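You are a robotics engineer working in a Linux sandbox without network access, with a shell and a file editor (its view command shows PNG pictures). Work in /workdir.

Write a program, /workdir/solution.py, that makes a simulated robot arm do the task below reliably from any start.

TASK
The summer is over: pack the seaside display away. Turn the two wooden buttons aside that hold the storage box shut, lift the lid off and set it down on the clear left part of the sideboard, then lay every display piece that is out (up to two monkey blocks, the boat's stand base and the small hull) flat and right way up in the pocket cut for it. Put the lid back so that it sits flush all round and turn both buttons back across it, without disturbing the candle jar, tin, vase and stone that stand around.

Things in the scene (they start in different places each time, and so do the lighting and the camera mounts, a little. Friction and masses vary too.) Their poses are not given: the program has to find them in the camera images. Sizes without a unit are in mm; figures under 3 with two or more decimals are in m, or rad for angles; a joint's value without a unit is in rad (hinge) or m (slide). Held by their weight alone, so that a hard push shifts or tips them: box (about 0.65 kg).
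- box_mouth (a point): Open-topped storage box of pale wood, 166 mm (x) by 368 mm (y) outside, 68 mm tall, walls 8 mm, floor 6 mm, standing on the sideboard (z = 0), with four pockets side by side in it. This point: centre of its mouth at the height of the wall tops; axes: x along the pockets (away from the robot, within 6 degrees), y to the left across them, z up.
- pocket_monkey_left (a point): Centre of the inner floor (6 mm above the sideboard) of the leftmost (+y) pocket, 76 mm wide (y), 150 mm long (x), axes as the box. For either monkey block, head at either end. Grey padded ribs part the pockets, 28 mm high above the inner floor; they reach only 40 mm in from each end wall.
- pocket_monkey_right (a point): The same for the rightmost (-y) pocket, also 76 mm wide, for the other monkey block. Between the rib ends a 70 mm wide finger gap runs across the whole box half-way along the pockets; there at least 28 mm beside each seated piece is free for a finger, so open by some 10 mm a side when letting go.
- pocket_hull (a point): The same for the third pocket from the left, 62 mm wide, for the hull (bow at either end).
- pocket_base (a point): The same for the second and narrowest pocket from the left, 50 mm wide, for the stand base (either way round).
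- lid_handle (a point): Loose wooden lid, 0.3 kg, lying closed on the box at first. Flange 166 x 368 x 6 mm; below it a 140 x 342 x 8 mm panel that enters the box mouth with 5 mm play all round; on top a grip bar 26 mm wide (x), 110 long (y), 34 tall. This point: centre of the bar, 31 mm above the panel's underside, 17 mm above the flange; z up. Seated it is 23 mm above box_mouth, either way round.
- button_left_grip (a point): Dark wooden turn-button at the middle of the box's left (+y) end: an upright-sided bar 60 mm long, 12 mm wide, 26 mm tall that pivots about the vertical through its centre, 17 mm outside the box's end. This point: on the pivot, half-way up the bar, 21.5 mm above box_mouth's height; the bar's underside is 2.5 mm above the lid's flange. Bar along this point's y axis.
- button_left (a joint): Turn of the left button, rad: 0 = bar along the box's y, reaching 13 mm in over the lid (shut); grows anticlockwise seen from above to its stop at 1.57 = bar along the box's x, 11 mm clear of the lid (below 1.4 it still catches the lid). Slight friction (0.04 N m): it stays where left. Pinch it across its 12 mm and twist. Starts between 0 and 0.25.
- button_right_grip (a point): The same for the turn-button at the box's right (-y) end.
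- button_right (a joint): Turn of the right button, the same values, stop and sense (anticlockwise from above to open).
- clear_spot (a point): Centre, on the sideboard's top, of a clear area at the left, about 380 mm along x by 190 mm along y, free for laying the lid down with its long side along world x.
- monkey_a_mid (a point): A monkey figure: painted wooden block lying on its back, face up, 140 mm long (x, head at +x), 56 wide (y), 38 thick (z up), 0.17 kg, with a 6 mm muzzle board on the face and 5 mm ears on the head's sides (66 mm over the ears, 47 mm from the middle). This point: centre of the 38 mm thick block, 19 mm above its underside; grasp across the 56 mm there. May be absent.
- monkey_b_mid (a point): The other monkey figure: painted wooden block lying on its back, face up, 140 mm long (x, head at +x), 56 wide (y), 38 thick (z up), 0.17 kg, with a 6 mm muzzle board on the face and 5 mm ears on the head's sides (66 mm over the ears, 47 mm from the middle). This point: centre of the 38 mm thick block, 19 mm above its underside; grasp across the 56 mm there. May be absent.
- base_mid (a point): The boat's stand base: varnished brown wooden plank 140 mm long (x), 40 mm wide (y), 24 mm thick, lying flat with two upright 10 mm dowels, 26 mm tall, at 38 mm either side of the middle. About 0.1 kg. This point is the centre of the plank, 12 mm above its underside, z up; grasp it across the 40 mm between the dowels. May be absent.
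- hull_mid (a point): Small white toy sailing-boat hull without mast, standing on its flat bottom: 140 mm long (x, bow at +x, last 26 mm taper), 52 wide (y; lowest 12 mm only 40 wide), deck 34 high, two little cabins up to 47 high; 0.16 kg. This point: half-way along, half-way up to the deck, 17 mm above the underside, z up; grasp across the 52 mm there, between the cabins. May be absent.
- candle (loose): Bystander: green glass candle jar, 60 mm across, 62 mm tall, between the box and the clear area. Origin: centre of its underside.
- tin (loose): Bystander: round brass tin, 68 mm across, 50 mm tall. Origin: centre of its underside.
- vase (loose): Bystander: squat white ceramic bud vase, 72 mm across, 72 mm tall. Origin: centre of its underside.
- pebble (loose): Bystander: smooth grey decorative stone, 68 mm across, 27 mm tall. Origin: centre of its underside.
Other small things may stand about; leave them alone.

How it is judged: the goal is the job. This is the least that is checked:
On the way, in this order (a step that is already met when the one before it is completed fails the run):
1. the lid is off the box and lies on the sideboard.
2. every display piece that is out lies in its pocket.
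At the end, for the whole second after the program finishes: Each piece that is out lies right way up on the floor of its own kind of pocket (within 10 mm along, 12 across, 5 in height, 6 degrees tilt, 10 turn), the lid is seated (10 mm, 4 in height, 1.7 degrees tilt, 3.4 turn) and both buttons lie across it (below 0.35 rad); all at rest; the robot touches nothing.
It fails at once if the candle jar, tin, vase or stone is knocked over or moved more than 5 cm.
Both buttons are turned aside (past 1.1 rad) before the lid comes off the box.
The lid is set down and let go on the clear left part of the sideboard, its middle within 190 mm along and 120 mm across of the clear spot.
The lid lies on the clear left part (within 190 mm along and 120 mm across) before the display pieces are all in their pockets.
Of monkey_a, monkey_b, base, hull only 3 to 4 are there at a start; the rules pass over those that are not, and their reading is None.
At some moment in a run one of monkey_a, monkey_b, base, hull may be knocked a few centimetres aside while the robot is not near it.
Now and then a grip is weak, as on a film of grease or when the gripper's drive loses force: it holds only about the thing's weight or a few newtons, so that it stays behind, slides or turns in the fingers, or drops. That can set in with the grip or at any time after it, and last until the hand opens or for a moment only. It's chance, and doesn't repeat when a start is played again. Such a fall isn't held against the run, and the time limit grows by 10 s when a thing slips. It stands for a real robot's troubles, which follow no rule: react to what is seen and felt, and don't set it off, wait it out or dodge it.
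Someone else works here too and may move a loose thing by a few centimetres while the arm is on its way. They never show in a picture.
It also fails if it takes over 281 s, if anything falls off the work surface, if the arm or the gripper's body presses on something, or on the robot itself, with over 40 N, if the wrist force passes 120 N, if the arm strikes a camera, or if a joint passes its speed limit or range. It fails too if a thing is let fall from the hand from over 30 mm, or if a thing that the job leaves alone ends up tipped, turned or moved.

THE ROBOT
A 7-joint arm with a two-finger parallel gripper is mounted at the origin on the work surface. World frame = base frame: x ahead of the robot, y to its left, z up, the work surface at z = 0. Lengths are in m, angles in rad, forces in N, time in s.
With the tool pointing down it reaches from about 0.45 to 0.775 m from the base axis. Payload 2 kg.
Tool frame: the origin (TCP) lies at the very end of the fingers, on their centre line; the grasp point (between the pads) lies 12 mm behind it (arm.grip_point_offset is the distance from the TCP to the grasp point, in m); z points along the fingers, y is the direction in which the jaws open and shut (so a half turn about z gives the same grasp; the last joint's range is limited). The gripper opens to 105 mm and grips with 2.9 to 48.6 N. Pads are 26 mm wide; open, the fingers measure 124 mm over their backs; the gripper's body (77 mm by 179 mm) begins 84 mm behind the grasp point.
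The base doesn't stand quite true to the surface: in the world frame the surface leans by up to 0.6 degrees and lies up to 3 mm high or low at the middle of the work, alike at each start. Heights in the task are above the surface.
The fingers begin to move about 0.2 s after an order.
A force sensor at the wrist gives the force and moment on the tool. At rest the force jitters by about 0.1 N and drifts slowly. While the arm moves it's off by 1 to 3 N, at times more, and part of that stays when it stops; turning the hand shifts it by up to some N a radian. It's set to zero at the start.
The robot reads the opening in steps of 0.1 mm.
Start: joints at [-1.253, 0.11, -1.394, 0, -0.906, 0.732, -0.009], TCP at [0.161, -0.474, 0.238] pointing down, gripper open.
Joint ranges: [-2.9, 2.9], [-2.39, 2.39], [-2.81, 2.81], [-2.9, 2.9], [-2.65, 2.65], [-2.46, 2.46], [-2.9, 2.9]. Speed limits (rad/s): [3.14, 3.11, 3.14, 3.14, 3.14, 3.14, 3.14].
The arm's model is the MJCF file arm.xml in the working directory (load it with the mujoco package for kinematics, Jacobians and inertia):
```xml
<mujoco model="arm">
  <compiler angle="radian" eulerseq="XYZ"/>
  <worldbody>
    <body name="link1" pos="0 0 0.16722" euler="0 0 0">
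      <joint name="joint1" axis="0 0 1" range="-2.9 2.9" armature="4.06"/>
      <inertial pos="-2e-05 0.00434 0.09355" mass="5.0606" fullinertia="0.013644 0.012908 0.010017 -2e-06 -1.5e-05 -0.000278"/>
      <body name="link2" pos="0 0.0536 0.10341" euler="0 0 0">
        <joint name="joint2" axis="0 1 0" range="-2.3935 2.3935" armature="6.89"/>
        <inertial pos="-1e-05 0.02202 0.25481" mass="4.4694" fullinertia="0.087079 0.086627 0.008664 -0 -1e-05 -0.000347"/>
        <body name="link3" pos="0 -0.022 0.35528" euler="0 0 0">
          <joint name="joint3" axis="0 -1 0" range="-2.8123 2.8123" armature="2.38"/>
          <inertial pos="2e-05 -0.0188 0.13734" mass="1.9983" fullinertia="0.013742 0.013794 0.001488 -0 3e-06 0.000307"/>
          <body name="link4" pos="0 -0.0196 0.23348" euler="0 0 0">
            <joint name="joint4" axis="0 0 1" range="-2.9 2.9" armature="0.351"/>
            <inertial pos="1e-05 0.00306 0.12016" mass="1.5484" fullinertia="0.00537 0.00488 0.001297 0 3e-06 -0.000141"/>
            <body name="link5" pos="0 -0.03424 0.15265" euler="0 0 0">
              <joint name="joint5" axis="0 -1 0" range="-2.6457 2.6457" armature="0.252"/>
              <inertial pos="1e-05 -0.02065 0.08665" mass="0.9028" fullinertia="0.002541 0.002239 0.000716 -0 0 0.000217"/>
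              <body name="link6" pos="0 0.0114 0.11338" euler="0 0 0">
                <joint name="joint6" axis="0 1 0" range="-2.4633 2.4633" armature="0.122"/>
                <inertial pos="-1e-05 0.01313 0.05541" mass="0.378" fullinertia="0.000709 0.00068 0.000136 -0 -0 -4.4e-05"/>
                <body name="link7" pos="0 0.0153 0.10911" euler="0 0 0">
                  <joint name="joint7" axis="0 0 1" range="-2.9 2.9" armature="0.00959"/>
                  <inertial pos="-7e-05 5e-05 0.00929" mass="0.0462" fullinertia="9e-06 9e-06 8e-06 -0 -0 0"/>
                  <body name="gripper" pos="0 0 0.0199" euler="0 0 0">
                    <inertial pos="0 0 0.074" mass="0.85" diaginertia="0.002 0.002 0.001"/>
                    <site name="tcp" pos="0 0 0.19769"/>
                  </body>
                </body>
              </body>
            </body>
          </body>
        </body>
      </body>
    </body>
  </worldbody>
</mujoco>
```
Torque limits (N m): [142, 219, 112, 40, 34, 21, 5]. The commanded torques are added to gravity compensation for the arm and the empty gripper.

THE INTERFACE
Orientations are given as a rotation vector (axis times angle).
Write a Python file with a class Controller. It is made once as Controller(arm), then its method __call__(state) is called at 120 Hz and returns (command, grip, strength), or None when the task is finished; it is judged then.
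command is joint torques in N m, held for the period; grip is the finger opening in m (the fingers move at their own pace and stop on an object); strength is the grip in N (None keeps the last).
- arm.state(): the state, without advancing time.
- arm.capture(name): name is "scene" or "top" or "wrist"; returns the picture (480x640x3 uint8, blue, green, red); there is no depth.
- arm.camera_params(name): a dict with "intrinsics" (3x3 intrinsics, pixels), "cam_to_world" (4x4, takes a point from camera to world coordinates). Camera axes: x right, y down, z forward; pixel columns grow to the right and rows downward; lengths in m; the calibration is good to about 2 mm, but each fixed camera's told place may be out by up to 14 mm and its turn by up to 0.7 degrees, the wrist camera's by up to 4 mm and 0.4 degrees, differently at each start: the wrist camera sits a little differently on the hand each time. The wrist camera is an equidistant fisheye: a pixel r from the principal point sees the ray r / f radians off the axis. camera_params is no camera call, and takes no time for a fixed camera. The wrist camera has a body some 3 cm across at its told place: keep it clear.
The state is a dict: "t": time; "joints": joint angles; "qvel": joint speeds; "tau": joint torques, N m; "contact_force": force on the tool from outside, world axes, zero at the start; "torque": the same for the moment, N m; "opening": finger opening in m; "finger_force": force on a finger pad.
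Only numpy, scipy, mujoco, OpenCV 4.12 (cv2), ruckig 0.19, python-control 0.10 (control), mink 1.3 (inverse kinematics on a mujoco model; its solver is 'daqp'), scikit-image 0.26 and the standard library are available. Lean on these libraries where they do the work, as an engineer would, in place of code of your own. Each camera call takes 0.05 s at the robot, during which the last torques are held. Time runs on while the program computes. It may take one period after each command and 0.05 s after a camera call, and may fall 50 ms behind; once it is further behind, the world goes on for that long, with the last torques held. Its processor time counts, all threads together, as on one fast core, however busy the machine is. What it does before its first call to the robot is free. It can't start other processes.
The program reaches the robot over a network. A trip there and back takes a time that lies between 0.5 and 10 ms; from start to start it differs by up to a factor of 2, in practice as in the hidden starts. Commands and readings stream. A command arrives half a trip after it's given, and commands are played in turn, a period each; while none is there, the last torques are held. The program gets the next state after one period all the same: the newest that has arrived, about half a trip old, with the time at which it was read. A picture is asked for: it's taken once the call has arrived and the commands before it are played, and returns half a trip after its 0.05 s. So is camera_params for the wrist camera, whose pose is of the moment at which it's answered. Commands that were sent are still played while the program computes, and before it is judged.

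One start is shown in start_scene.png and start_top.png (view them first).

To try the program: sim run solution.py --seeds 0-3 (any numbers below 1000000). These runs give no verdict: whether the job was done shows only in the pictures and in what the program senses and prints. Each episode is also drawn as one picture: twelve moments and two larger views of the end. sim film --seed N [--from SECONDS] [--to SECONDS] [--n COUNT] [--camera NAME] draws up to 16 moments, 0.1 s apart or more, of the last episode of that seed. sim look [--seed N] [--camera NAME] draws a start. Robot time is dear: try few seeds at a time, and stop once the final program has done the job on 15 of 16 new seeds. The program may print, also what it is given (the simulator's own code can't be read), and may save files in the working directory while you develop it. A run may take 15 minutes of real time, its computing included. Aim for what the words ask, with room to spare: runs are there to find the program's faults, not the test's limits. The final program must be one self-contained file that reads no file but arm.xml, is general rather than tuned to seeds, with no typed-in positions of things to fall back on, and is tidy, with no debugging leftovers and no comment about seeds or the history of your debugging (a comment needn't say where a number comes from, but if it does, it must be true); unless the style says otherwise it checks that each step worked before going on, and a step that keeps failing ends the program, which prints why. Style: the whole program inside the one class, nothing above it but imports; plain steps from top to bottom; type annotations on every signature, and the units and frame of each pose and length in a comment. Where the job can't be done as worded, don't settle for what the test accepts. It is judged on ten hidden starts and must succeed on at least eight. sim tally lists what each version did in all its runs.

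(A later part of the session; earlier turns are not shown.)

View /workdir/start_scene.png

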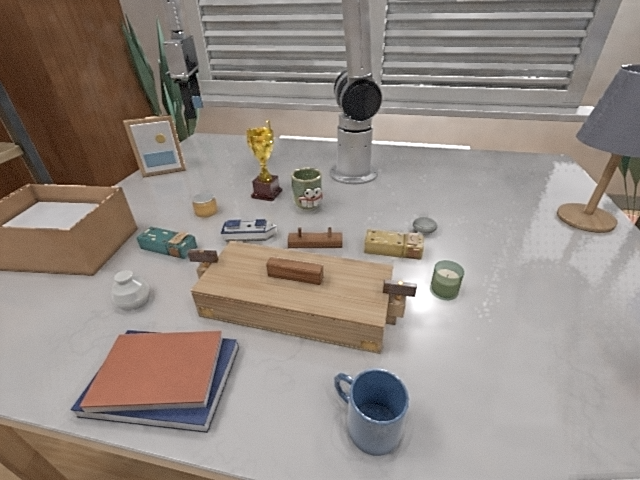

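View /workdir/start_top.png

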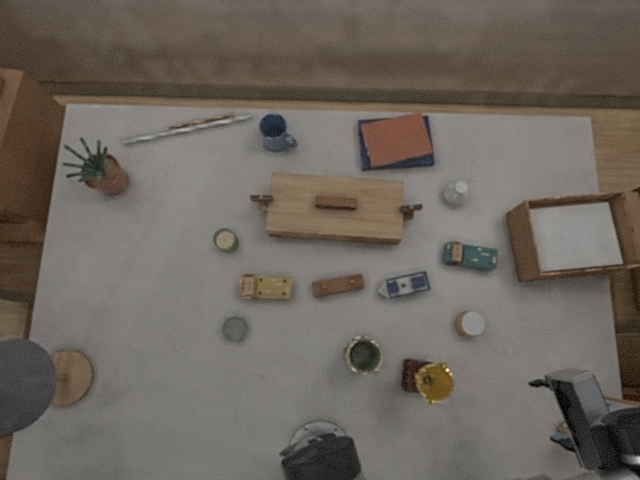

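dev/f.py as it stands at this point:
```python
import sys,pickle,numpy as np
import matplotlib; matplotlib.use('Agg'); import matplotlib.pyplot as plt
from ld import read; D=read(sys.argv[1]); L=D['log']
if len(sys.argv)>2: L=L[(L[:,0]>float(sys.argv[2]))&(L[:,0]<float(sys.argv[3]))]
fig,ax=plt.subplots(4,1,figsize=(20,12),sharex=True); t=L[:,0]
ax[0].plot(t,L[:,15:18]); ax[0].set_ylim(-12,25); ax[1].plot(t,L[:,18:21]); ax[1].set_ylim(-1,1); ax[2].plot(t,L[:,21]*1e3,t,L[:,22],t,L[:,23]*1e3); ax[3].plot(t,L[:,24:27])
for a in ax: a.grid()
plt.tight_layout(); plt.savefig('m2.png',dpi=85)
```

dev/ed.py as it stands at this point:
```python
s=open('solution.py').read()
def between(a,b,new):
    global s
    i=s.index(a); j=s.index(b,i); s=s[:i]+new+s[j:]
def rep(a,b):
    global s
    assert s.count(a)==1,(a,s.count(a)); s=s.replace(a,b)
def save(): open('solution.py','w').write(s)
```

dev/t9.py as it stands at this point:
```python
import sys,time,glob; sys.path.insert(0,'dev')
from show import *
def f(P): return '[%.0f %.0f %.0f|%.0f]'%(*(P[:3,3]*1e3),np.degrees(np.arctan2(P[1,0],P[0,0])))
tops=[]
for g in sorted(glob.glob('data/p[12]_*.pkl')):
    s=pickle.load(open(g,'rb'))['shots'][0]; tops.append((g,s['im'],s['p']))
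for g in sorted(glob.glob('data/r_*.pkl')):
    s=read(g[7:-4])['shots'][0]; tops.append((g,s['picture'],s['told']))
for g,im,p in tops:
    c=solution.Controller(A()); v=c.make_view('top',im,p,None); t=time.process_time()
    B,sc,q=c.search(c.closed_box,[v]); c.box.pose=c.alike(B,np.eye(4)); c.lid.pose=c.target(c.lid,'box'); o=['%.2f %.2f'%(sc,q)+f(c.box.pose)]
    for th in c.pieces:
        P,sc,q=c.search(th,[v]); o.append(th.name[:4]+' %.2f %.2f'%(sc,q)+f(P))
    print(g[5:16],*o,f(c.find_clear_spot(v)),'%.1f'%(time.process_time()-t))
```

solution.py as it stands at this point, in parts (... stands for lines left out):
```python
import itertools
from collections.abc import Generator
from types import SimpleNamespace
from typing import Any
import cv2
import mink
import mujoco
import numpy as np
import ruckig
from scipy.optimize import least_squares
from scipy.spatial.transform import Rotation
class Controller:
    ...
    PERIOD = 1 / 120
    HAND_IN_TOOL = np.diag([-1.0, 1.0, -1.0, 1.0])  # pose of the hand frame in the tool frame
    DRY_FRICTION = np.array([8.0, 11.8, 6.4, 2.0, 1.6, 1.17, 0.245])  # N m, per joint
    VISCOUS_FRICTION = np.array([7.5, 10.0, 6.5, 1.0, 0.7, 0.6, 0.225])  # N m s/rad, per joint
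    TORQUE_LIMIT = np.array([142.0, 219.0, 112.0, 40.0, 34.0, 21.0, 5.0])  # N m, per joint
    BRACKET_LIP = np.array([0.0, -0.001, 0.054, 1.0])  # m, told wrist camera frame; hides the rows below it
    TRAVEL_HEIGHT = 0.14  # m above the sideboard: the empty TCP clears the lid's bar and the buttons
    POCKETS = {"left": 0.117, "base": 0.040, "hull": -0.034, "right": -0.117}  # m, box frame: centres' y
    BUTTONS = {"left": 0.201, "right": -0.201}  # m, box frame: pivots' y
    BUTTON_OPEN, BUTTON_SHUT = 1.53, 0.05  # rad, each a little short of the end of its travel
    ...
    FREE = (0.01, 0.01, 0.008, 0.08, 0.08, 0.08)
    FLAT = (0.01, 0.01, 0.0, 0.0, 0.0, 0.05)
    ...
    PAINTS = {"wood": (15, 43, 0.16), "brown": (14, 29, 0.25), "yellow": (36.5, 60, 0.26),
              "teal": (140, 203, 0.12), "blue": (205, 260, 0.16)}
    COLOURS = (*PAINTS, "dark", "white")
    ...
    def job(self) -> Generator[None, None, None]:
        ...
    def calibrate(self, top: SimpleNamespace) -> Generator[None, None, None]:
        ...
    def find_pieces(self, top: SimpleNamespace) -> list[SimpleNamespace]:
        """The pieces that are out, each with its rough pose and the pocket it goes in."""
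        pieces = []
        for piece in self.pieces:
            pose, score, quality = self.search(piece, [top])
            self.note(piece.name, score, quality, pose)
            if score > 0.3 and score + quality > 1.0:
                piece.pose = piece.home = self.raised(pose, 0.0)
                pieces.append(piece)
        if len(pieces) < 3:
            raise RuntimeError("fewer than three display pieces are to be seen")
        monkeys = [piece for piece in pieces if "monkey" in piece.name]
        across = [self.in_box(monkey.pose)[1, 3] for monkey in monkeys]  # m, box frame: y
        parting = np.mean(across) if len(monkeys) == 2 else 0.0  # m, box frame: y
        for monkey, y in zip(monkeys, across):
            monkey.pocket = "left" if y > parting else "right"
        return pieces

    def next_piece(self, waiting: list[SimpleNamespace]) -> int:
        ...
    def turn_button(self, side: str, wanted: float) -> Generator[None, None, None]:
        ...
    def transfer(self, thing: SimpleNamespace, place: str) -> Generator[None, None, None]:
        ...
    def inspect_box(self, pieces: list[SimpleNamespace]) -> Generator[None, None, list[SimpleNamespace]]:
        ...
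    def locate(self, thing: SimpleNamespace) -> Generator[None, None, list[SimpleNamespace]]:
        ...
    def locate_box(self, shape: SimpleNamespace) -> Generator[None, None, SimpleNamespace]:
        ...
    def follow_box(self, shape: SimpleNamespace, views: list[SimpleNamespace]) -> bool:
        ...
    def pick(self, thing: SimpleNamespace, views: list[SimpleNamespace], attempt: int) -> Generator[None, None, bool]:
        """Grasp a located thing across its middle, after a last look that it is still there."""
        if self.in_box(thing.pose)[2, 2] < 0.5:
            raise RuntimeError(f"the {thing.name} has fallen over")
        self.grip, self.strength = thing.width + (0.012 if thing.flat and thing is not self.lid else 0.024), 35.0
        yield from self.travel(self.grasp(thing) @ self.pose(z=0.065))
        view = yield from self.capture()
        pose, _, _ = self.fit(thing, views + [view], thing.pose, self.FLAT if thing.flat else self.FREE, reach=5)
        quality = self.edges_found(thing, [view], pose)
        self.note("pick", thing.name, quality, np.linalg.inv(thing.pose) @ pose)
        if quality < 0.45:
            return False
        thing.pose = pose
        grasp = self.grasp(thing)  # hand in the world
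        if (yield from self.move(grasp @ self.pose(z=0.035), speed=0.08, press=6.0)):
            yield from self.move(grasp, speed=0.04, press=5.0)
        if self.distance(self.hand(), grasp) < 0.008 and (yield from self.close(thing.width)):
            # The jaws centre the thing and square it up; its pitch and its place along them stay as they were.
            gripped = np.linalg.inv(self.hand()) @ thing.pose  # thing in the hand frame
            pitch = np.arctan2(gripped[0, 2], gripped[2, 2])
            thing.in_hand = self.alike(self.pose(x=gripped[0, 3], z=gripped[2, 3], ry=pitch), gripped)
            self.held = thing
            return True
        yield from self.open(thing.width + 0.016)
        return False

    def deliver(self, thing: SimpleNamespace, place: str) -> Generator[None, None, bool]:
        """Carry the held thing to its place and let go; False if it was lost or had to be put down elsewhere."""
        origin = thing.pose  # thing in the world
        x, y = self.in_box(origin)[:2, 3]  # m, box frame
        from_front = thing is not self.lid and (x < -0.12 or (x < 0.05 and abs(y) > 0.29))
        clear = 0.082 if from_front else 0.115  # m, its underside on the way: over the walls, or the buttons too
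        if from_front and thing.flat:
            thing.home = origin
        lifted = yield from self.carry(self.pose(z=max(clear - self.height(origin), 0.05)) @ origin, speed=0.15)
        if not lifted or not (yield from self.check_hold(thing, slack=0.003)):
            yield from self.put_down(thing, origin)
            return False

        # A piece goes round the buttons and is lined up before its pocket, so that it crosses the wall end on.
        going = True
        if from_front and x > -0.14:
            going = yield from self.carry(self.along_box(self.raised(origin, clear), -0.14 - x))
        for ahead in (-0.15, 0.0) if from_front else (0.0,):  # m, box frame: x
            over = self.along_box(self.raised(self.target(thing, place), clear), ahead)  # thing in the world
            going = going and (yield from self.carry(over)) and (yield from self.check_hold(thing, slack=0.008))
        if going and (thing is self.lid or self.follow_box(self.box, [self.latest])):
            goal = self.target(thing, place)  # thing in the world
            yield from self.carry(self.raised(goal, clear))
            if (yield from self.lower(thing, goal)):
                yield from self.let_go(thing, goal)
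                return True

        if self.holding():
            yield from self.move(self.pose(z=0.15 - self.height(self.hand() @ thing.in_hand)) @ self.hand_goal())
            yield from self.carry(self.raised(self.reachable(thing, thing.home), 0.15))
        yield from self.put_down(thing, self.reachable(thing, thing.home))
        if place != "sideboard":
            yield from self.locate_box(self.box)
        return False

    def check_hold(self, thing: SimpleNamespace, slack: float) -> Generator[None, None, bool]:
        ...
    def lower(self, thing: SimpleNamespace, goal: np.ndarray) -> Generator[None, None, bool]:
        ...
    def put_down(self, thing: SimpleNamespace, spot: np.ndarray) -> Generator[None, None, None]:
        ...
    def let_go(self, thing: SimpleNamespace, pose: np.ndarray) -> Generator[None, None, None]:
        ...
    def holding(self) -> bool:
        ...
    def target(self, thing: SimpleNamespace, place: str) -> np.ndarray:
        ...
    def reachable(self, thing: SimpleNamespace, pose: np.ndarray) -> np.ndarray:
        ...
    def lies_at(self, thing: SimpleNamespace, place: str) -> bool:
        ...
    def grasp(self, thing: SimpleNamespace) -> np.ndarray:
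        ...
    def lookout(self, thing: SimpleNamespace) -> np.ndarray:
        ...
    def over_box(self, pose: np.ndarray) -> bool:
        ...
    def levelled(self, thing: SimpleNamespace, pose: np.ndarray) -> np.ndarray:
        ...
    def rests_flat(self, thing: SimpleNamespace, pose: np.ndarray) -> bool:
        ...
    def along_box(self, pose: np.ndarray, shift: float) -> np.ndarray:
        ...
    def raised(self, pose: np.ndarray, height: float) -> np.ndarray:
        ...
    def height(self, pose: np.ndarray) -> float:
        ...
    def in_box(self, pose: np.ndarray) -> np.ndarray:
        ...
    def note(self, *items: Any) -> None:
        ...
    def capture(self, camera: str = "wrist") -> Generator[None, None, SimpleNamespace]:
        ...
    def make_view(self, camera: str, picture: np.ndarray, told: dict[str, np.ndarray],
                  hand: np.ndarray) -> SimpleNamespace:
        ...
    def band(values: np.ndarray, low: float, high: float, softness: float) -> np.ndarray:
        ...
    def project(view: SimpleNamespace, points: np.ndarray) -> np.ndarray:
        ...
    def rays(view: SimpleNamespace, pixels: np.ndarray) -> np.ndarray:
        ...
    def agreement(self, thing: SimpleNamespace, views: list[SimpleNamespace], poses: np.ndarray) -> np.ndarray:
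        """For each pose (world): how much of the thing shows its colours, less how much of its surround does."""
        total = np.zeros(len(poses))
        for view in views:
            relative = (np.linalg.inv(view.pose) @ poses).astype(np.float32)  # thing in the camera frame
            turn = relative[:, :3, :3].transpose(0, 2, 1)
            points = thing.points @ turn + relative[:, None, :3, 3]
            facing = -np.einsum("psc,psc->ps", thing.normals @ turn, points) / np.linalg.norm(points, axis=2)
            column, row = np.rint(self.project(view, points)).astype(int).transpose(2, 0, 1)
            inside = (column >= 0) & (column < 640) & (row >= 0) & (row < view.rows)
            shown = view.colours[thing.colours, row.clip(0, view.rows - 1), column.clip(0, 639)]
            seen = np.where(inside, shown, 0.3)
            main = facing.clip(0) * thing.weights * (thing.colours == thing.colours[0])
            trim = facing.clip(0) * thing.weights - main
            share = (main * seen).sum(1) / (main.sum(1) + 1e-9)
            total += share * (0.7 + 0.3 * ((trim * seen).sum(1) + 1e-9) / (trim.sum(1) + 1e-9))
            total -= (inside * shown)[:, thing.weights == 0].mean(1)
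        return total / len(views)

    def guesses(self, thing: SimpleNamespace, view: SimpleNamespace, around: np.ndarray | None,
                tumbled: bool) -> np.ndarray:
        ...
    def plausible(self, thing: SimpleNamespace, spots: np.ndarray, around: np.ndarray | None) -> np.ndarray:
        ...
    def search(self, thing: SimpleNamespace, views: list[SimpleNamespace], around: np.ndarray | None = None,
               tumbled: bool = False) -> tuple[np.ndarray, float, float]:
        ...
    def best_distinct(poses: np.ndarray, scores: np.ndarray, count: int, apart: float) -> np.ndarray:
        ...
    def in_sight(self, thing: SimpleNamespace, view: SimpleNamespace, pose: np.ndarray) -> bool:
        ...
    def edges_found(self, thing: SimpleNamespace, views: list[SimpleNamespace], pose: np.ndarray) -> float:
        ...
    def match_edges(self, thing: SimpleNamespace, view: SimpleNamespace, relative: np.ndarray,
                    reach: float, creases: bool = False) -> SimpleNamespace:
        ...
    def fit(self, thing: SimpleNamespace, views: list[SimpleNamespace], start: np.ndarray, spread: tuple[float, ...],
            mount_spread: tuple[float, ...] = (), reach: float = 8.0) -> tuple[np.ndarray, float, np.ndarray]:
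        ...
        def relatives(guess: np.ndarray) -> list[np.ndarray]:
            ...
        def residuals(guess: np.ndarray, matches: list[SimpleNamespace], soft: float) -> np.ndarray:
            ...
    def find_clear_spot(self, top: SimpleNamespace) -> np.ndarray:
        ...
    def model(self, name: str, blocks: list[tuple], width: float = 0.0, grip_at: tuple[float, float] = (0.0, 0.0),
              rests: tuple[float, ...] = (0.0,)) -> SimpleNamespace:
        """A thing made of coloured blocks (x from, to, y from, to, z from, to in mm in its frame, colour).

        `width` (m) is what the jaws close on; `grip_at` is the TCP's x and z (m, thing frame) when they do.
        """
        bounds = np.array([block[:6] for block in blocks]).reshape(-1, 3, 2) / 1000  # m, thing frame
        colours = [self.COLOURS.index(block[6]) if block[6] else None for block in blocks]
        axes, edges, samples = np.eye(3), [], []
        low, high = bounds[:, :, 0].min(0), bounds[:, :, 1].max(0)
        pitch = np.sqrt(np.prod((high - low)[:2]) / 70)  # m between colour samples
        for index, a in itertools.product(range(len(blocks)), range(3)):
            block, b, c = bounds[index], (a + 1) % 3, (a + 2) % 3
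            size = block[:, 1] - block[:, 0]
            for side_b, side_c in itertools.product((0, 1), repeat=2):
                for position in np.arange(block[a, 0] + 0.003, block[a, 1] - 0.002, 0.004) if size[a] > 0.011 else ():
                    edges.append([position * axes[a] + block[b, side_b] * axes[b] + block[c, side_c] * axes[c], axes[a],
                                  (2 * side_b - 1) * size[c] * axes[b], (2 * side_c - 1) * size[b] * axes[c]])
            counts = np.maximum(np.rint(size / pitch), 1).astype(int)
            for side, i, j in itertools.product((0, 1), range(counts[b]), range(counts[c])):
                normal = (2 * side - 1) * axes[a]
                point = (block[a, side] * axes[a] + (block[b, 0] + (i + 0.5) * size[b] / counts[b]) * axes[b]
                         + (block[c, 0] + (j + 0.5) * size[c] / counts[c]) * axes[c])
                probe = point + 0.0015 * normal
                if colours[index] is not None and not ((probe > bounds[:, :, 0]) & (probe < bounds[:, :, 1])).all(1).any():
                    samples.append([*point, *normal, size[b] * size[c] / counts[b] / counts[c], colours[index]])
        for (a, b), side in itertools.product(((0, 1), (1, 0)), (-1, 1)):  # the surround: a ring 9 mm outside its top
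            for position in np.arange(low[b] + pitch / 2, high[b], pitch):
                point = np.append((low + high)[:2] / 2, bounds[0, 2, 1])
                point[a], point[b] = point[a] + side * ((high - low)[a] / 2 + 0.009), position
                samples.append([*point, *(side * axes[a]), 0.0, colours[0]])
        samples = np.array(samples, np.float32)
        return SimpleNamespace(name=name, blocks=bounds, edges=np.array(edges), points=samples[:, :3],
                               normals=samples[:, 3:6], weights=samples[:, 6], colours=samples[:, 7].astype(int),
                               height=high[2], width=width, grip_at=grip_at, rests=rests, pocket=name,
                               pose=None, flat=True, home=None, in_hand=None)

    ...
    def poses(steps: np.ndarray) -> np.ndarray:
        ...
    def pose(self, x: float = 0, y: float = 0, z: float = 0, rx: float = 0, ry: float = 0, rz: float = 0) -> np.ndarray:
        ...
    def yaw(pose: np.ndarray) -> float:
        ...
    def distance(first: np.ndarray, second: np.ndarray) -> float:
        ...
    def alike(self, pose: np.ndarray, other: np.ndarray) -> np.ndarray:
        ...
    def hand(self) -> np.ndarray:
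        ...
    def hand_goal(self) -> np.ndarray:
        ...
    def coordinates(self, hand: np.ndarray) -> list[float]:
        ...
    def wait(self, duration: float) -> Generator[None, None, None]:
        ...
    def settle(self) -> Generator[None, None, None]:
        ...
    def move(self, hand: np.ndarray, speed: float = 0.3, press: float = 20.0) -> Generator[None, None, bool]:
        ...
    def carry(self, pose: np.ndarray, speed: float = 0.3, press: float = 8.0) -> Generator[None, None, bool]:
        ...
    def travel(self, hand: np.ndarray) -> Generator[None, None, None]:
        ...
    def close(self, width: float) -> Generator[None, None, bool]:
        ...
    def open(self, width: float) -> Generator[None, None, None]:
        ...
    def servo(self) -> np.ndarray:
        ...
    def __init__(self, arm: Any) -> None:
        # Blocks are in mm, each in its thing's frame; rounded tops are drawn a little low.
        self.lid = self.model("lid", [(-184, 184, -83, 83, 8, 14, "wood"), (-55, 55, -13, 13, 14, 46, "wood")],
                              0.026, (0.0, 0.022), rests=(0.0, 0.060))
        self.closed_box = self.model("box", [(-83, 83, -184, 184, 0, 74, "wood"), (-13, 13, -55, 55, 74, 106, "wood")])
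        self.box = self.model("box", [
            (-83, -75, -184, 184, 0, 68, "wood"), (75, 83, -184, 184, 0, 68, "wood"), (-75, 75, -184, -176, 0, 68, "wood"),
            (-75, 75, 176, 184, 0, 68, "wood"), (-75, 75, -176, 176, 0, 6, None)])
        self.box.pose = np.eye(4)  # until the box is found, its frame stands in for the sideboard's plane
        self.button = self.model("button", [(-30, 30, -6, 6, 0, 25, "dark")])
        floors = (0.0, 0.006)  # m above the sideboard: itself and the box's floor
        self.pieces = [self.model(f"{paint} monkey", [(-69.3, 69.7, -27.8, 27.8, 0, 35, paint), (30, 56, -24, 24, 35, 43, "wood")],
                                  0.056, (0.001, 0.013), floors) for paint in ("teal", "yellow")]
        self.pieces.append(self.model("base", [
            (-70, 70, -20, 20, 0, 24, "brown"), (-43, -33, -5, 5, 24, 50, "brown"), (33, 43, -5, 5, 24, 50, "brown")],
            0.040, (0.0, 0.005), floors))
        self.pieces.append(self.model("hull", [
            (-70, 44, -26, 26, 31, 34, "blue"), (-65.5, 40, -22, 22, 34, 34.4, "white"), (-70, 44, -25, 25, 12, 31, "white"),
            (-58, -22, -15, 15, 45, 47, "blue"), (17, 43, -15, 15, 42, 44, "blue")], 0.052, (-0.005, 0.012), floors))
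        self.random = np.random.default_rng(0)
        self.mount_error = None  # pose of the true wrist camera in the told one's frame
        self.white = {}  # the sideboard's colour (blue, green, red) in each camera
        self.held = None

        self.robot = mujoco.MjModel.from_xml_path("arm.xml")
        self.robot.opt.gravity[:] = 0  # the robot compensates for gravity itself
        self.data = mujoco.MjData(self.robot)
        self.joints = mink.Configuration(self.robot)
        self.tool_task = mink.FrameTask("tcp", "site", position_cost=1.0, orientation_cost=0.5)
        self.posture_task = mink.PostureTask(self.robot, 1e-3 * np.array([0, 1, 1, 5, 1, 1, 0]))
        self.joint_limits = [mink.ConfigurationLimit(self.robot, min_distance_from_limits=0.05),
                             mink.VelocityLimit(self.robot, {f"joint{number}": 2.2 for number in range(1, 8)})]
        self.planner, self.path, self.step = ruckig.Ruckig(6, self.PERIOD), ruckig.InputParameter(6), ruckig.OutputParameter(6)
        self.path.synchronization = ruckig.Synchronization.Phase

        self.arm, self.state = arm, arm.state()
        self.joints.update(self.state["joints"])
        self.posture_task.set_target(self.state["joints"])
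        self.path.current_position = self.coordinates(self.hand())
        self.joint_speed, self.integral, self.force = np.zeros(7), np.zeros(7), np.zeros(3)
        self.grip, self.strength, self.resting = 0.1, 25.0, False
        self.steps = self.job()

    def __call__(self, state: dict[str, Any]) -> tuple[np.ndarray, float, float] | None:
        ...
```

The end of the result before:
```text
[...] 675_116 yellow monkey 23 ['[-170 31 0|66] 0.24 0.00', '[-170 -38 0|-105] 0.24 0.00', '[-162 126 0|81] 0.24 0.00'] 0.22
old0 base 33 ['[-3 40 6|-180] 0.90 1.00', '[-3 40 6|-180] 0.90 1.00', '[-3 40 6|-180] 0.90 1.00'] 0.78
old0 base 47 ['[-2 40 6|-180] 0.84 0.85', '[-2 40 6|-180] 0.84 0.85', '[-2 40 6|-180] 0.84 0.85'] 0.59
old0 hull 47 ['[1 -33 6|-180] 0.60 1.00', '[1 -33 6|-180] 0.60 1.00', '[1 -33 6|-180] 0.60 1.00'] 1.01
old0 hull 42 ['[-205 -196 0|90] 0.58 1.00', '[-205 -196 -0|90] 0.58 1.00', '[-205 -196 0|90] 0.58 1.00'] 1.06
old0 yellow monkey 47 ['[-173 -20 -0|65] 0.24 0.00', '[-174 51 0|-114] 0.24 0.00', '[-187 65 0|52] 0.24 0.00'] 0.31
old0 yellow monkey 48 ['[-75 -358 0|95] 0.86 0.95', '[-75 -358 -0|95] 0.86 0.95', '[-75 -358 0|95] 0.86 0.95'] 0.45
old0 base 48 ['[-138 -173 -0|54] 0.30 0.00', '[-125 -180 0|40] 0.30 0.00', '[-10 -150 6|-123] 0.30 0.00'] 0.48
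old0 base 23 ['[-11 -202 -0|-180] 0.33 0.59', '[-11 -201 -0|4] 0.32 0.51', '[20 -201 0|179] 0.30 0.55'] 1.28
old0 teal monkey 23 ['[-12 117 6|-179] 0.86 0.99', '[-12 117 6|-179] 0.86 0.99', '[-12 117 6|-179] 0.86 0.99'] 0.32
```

```bash
cd /workdir; python dev/f.py 860_247 47 55; python dev/show.py 860_247 16-23 1
```

View /workdir/m2.png

View /workdir/m.png

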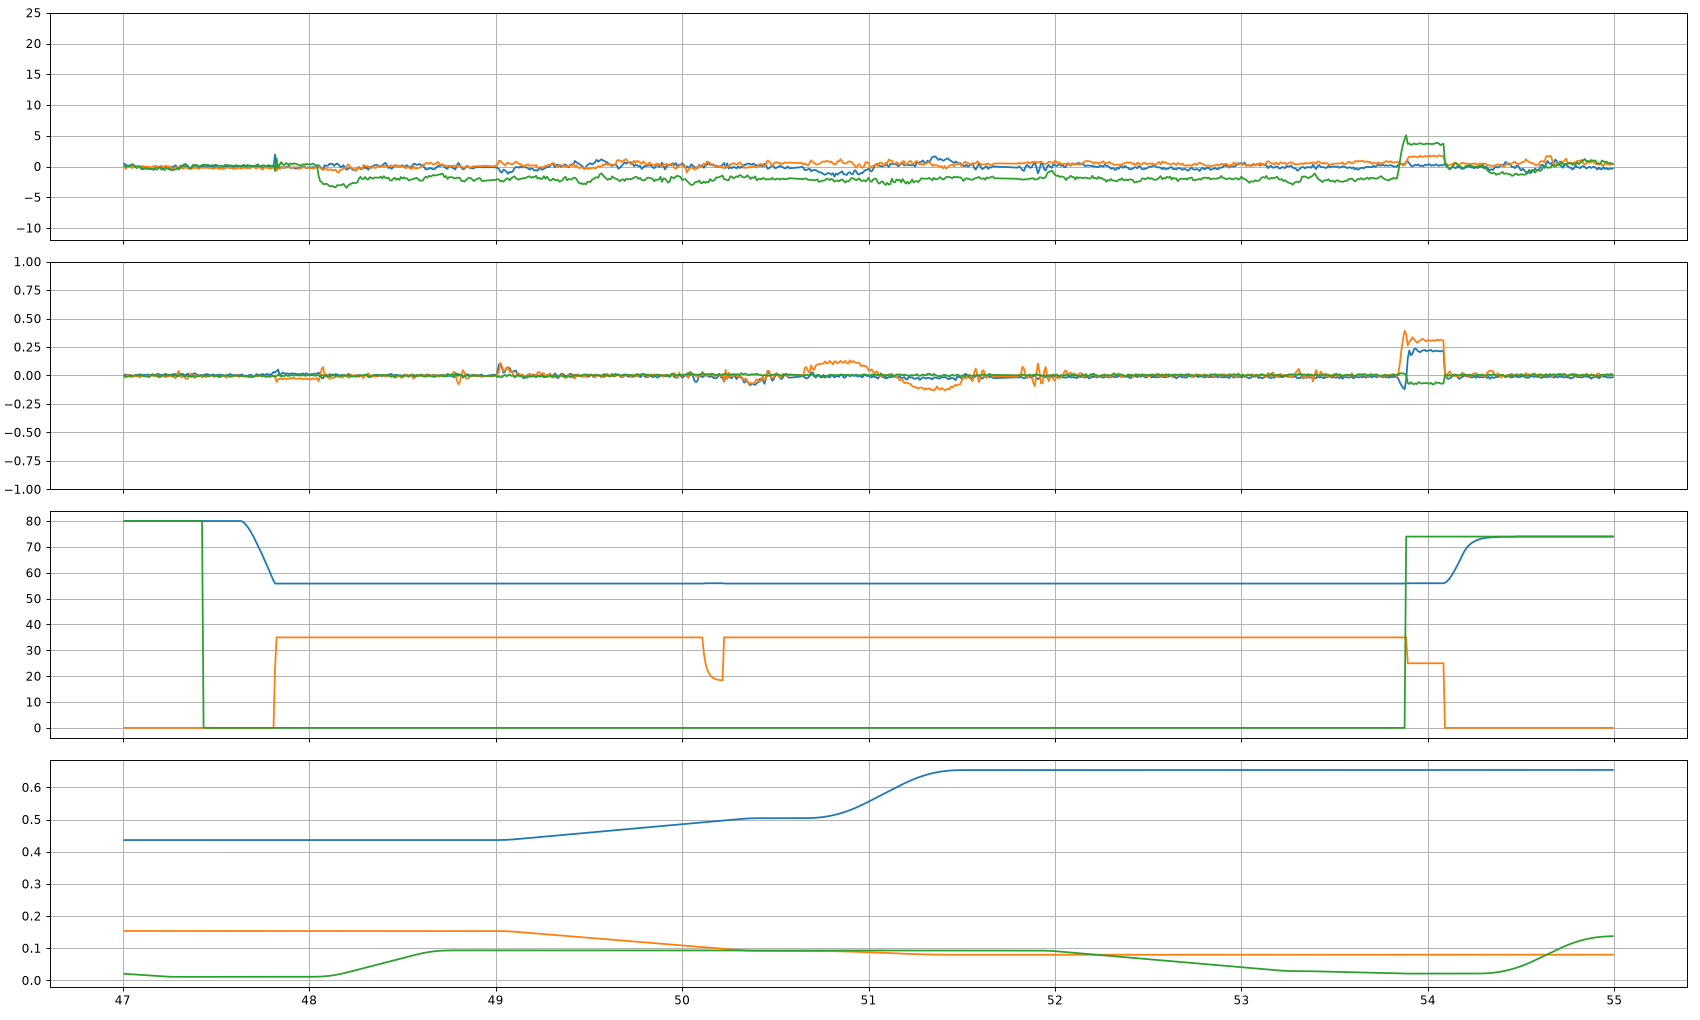

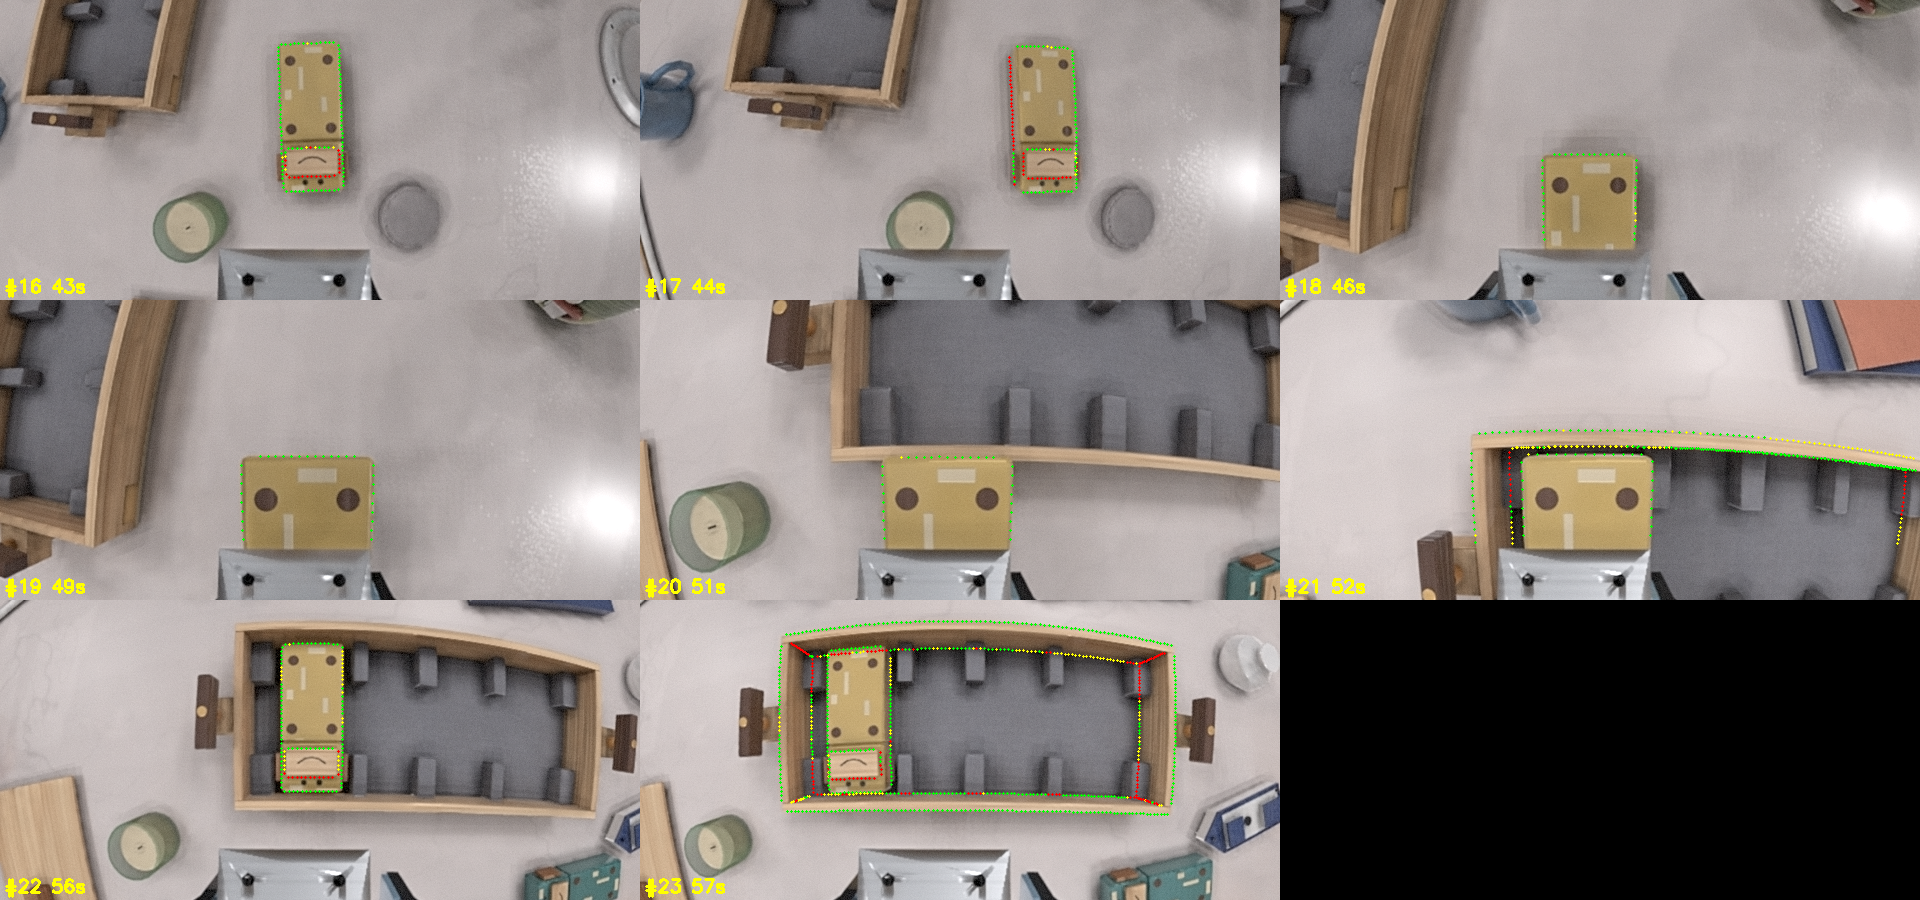

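```bash
cd /workdir; cat > dev/edit8.py <<'E'
from ed import *
rep('''                probe = point + 0.0015 * normal
                if colours[index] is not None and not ((probe > bounds[:, :, 0]) & (probe < bounds[:, :, 1])).all(1).any():
''','''                probes = (point + np.arange(0.0002, 0.02, 0.001)[:, None] * normal)[:, None]  # m, thing frame
                covered = ((probes > bounds[:, :, 0]) & (probes < bounds[:, :, 1])).all(2).any()
                if colours[index] is not None and not covered:
''')
rep("np.where(inside, shown, 0.3)","np.where(inside, shown, 0.15)")
rep('(-69.3, 69.7, -27.8, 27.8, 0, 35, paint), (30, 56, -24, 24, 35, 43, "wood")','(-69.3, 69.7, -27.8, 27.8, 4, 35, paint), (30.4, 55.2, -23.3, 23.3, 35, 43, "wood")')
rep("if score > 0.3 and score + quality > 1.0:","if score > 0.2 and score + quality > 1.05:")
rep('''        if self.distance(self.hand(), grasp) < 0.008 and (yield from self.close(thing.width)):
''','''        if self.distance(self.hand(), grasp) > 0.008:
            if attempt > 0 and thing is not self.lid and thing.flat and not self.over_box(thing.pose):
                yield from self.drag_clear(thing, views[0])
            return False
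        if (yield from self.close(thing.width)):
''')
rep('''    def deliver(self''','''    def drag_clear(self, thing: SimpleNamespace, view: SimpleNamespace) -> Generator[None, None, None]:
        """Slide a piece away from whatever leaves no room for a finger beside it, with the fingertips on its top."""
        x, y = np.meshgrid(np.arange(-0.02, 0.02, 0.001), np.arange(0.004, 0.035, 0.001))  # m: a finger's place
        relative = np.linalg.inv(view.pose) @ thing.pose  # piece in the camera frame
        clutter = []
        for side in (1, -1):
            points = np.dstack([x, side * (y + thing.width / 2), np.full_like(x, thing.top)])  # m, thing frame
            pixels = self.project(view, points @ relative[:3, :3].T + relative[:3, 3]).astype(np.float32)
            hsv = cv2.remap(view.hsv, pixels, None, cv2.INTER_LINEAR, borderMode=cv2.BORDER_REPLICATE)
            clutter.append(2 * hsv[..., 1].mean() + hsv[..., 2].std() + abs(1 - hsv[..., 2].mean()) / 2)
        away = thing.pose[:3, 1] * (-1 if clutter[0] > clutter[1] else 1)  # direction in the world
        self.note("drag", np.array(clutter), away)

        touch = self.raised(self.grasp(thing), thing.top)  # hand in the world
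        yield from self.travel(touch @ self.pose(z=0.065))
        yield from self.close(0.0)
        yield from self.move(touch @ self.pose(z=0.006), speed=0.06, press=5.0)
        self.tare = self.force[2]
        for _ in range(6):
            if self.force[2] - self.tare < 4.0:
                yield from self.move(self.hand_goal() @ self.pose(z=-0.012), speed=0.01, press=5.0 - (self.force[2] - self.tare))
            if self.height(self.hand()) < thing.top - 0.005:
                break
            yield from self.move(self.pose(*(0.006 * away)) @ self.hand_goal(), speed=0.03)
            self.note("  dragging", self.force[2] - self.tare, self.height(self.hand()))

    def deliver(self''')
rep("pose=None, flat=True","top=bounds[0, 2, 1], pose=None, flat=True")
save()
E
python dev/edit8.py; python dev/t9.py;  cat solution.py dev/wrap.py > dev/run.py; mkdir -p data/old; mv data/r_* data/old; sim run dev/run.py --seeds 1-4; cat > dev/sum.sh <<'E'
for f in "$@"; do echo "== $f"; grep -v -E "^\S+ \S+ +(closed|box 0\.[789]|box 1)|STOP" data/r_$f.txt | awk '!($3=="hold" && ($(NF-7)>0.85||$(NF-8)>0.85) && 0)'; done
E
```

```text
p1_17168661 0.61 0.92[662 -39 -0|-6] teal 0.86 0.90[452 151 -0|72] yell 0.83 0.93[559 -392 0|91] base 0.94 1.00[448 -35 -0|76] hull 0.93 0.92[441 -222 -0|83] [435 455 -0|-0] 1.8
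p2_17447853 0.61 0.94[660 -35 0|-5] teal 0.84 0.96[447 -227 0|96] yell 0.93 0.93[451 157 0|96] base 0.16 0.47[247 -237 0|172] hull 0.75 0.84[574 -388 0|106] [445 445 0|0] 1.5
p2_17447864 0.61 0.87[653 -8 0|-3] teal 0.87 0.87[440 153 0|107] yell 0.89 0.92[551 -407 0|90] base 0.81 1.00[442 -24 0|81] hull 0.94 0.94[435 -228 0|103] [490 435 0|-0] 2.0
p2_17447897 0.64 0.78[648 -37 0|-1] teal 0.78 0.93[423 163 0|109] yell 0.91 0.94[439 -29 0|80] base 0.52 0.99[536 -400 0|77] hull 0.18 0.28[778 -146 0|-124] [445 445 0|-0] 1.8
r_675_116.p 0.61 0.92[638 20 0|5] teal 0.75 0.98[535 -359 0|100] yell 0.34 0.31[201 -282 0|-72] base 0.86 1.00[430 179 0|82] hull 0.95 0.93[420 -205 0|97] [415 475 0|-0] 1.4
r_860_247.p 0.60 0.94[660 -35 -0|-5] teal 0.85 0.96[447 -227 -0|96] yell 0.92 0.92[451 157 0|96] base 0.16 0.46[235 -265 -0|-46] hull 0.77 0.86[574 -387 -0|104] [445 445 -0|-0] 2.0
seed 1: ran (126.35 s, 3.57 s of it while the program computed)
  peaks (forces smoothed over 0.04 s; joint_speed as a share of its limit): {'wrist_N': 8.4, 'joint_speed': 0.57}; upsets: ['base knocked at 41.4 s']
  printed:
    675_116
    done at 125 s
seed 2: ran (123.27 s, 3.49 s of it while the program computed)
  peaks (forces smoothed over 0.04 s; joint_speed as a share of its limit): {'wrist_N': 8.53, 'joint_speed': 0.55}; upsets: ['monkey_a was moved 19 mm at 16.8 s', 'hull knocked at 55.0 s']
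  printed:
    860_247
    done at 122 s
seed 3: stopped at 155.36 s: the program stopped with an error, or used up its computing time (155.36 s, 2.96 s of it while the program computed)
  peaks (forces smoothed over 0.04 s; joint_speed as a share of its limit): {'wrist_N': 13.43, 'joint_speed': 0.55}; upsets: ['monkey_a was moved 25 mm at 6.4 s', 'hull knocked at 34.5 s']
  printed:
    Traceback (most recent call last):
      File "/workdir/dev/run.py", line 990, in __call__
        if r is None or len(s.log)>=24: s.dump('log',np.array(s.log)); s.log=[]
                                        ~~~~~~^^^^^^^^^^^^^^^^^^^^^^^
      File "/workdir/dev/run.py", line 972, in dump
        def dump(s,k,o): pickle.dump((k,o),s.fp); s.fp.flush()
                                                  ~~~~~~~~~~^^
    OSError: [Errno 27] File too large
    981_084
    Traceback (most recent call last):
      File "/workdir/dev/run.py", line 987, in __call__
        try: r=super().__call__(st)
               ~~~~~~~~~~~~~~~~^^^^
      File "/workdir/dev/run.py", line 953, in __call__
        next(self.steps)
        ~~~~^^^^^^^^^^^^
      File "/workdir/dev/run.py", line 72, in job
        yield from self.transfer(self.lid, "box")
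      File "/workdir/dev/run.py", line 167, in transfer
        if (yield from self.deliver(thing, place)):
            ^^^^^^^^^^^^^^^^^^^^^^^^^^^^^^^^^^^^^
      File "/workdir/dev/run.py", line 317, in deliver
        if not lifted or not (yield from self.check_hold(thing, slack=0.003)):
                              ^^^^^^^^^^^^^^^^^^^^^^^^^^^^^^^^^^^^^^^^^^^^^^
      File "/workdir/dev/run.py", line 345, in check_hold
        view = self.latest = yield from self.capture()
                             ^^^^^^^^^^^^^^^^^^^^^^^^^
      File "/workdir/dev/run.py", line 469, in capture
        return self.make_view(camera, picture, told, self.hand())
               ~~~~~~~~~~~~~~^^^^^^^^^^^^^^^^^^^^^^^^^^^^^^^^^^^^
      File "/workdir/dev/run.py", line 982, in make_view
        s.dump('shots',dict(camera=camera,picture=picture,told=told,hand=hand,t=s.state['t'],box=s.box.pose,mount=s.mount_error)); return v
        ~~~~~~^^^^^^^^^^^^^^^^^^^^^^^^^^^^^^^^^^^^^^^^^^^^^^^^^^^^^^^^^^^^^^^^^^^^^^^^^^^^^^^^^^^^^^^^^^^^^^^^^^^^^^^^^^^^^^^^^^^
      File "/workdir/dev/run.py", line 972, in dump
        def dump(s,k,o): pickle.dump((k,o),s.fp); s.fp.flush()
                         ~~~~~~~~~~~^^^^^^^^^^^^
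    OSError: [Errno 27] File too large
    
    Exception ignored in: <_io.BufferedWriter name='data/r_981_084.pkl'>
    OSError: [Errno 27] File too large
seed 4: stopped at 170.84 s: the program stopped with an error, or used up its computing time (170.84 s, 1.84 s of it while the program computed)
  peaks (forces smoothed over 0.04 s; joint_speed as a share of its limit): {'wrist_N': 12.41, 'joint_speed': 0.55}
  printed:
    Traceback (most recent call last):
      File "/workdir/dev/run.py", line 990, in __call__
        if r is None or len(s.log)>=24: s.dump('log',np.array(s.log)); s.log=[]
                                        ~~~~~~^^^^^^^^^^^^^^^^^^^^^^^
      File "/workdir/dev/run.py", line 972, in dump
        def dump(s,k,o): pickle.dump((k,o),s.fp); s.fp.flush()
                                                  ~~~~~~~~~~^^
    OSError: [Errno 27] File too large
    702_973
    Traceback (most recent call last):
      File "/workdir/dev/run.py", line 987, in __call__
        try: r=super().__call__(st)
               ~~~~~~~~~~~~~~~~^^^^
      File "/workdir/dev/run.py", line 953, in __call__
        next(self.steps)
        ~~~~^^^^^^^^^^^^
      File "/workdir/dev/run.py", line 65, in job
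        yield from self.transfer(piece, piece.pocket)
      File "/workdir/dev/run.py", line 163, in transfer
        views = yield from self.locate(thing)
                ^^^^^^^^^^^^^^^^^^^^^^^^^^^^^
      File "/workdir/dev/run.py", line 210, in locate
        views.append((yield from self.capture()))
                      ^^^^^^^^^^^^^^^^^^^^^^^^^
      File "/workdir/dev/run.py", line 469, in capture
        return self.make_view(camera, picture, told, self.hand())
               ~~~~~~~~~~~~~~^^^^^^^^^^^^^^^^^^^^^^^^^^^^^^^^^^^^
      File "/workdir/dev/run.py", line 982, in make_view
        s.dump('shots',dict(camera=camera,picture=picture,told=told,hand=hand,t=s.state['t'],box=s.box.pose,mount=s.mount_error)); return v
        ~~~~~~^^^^^^^^^^^^^^^^^^^^^^^^^^^^^^^^^^^^^^^^^^^^^^^^^^^^^^^^^^^^^^^^^^^^^^^^^^^^^^^^^^^^^^^^^^^^^^^^^^^^^^^^^^^^^^^^^^^
      File "/workdir/dev/run.py", line 972, in dump
        def dump(s,k,o): pickle.dump((k,o),s.fp); s.fp.flush()
                         ~~~~~~~~~~~^^^^^^^^^^^^
    OSError: [Errno 27] File too large
    
    Exception ignored in: <_io.BufferedWriter name='data/r_702_973.pkl'>
    OSError: [Errno 27] File too large
seed 1 drawn, picture: /workdir/pics/film_17_1.png
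seed 2 drawn, picture: /workdir/pics/film_17_2.png
seed 3 drawn, picture: /workdir/pics/film_17_3.png
seed 4 drawn, picture: /workdir/pics/film_17_4.png
4 run
```

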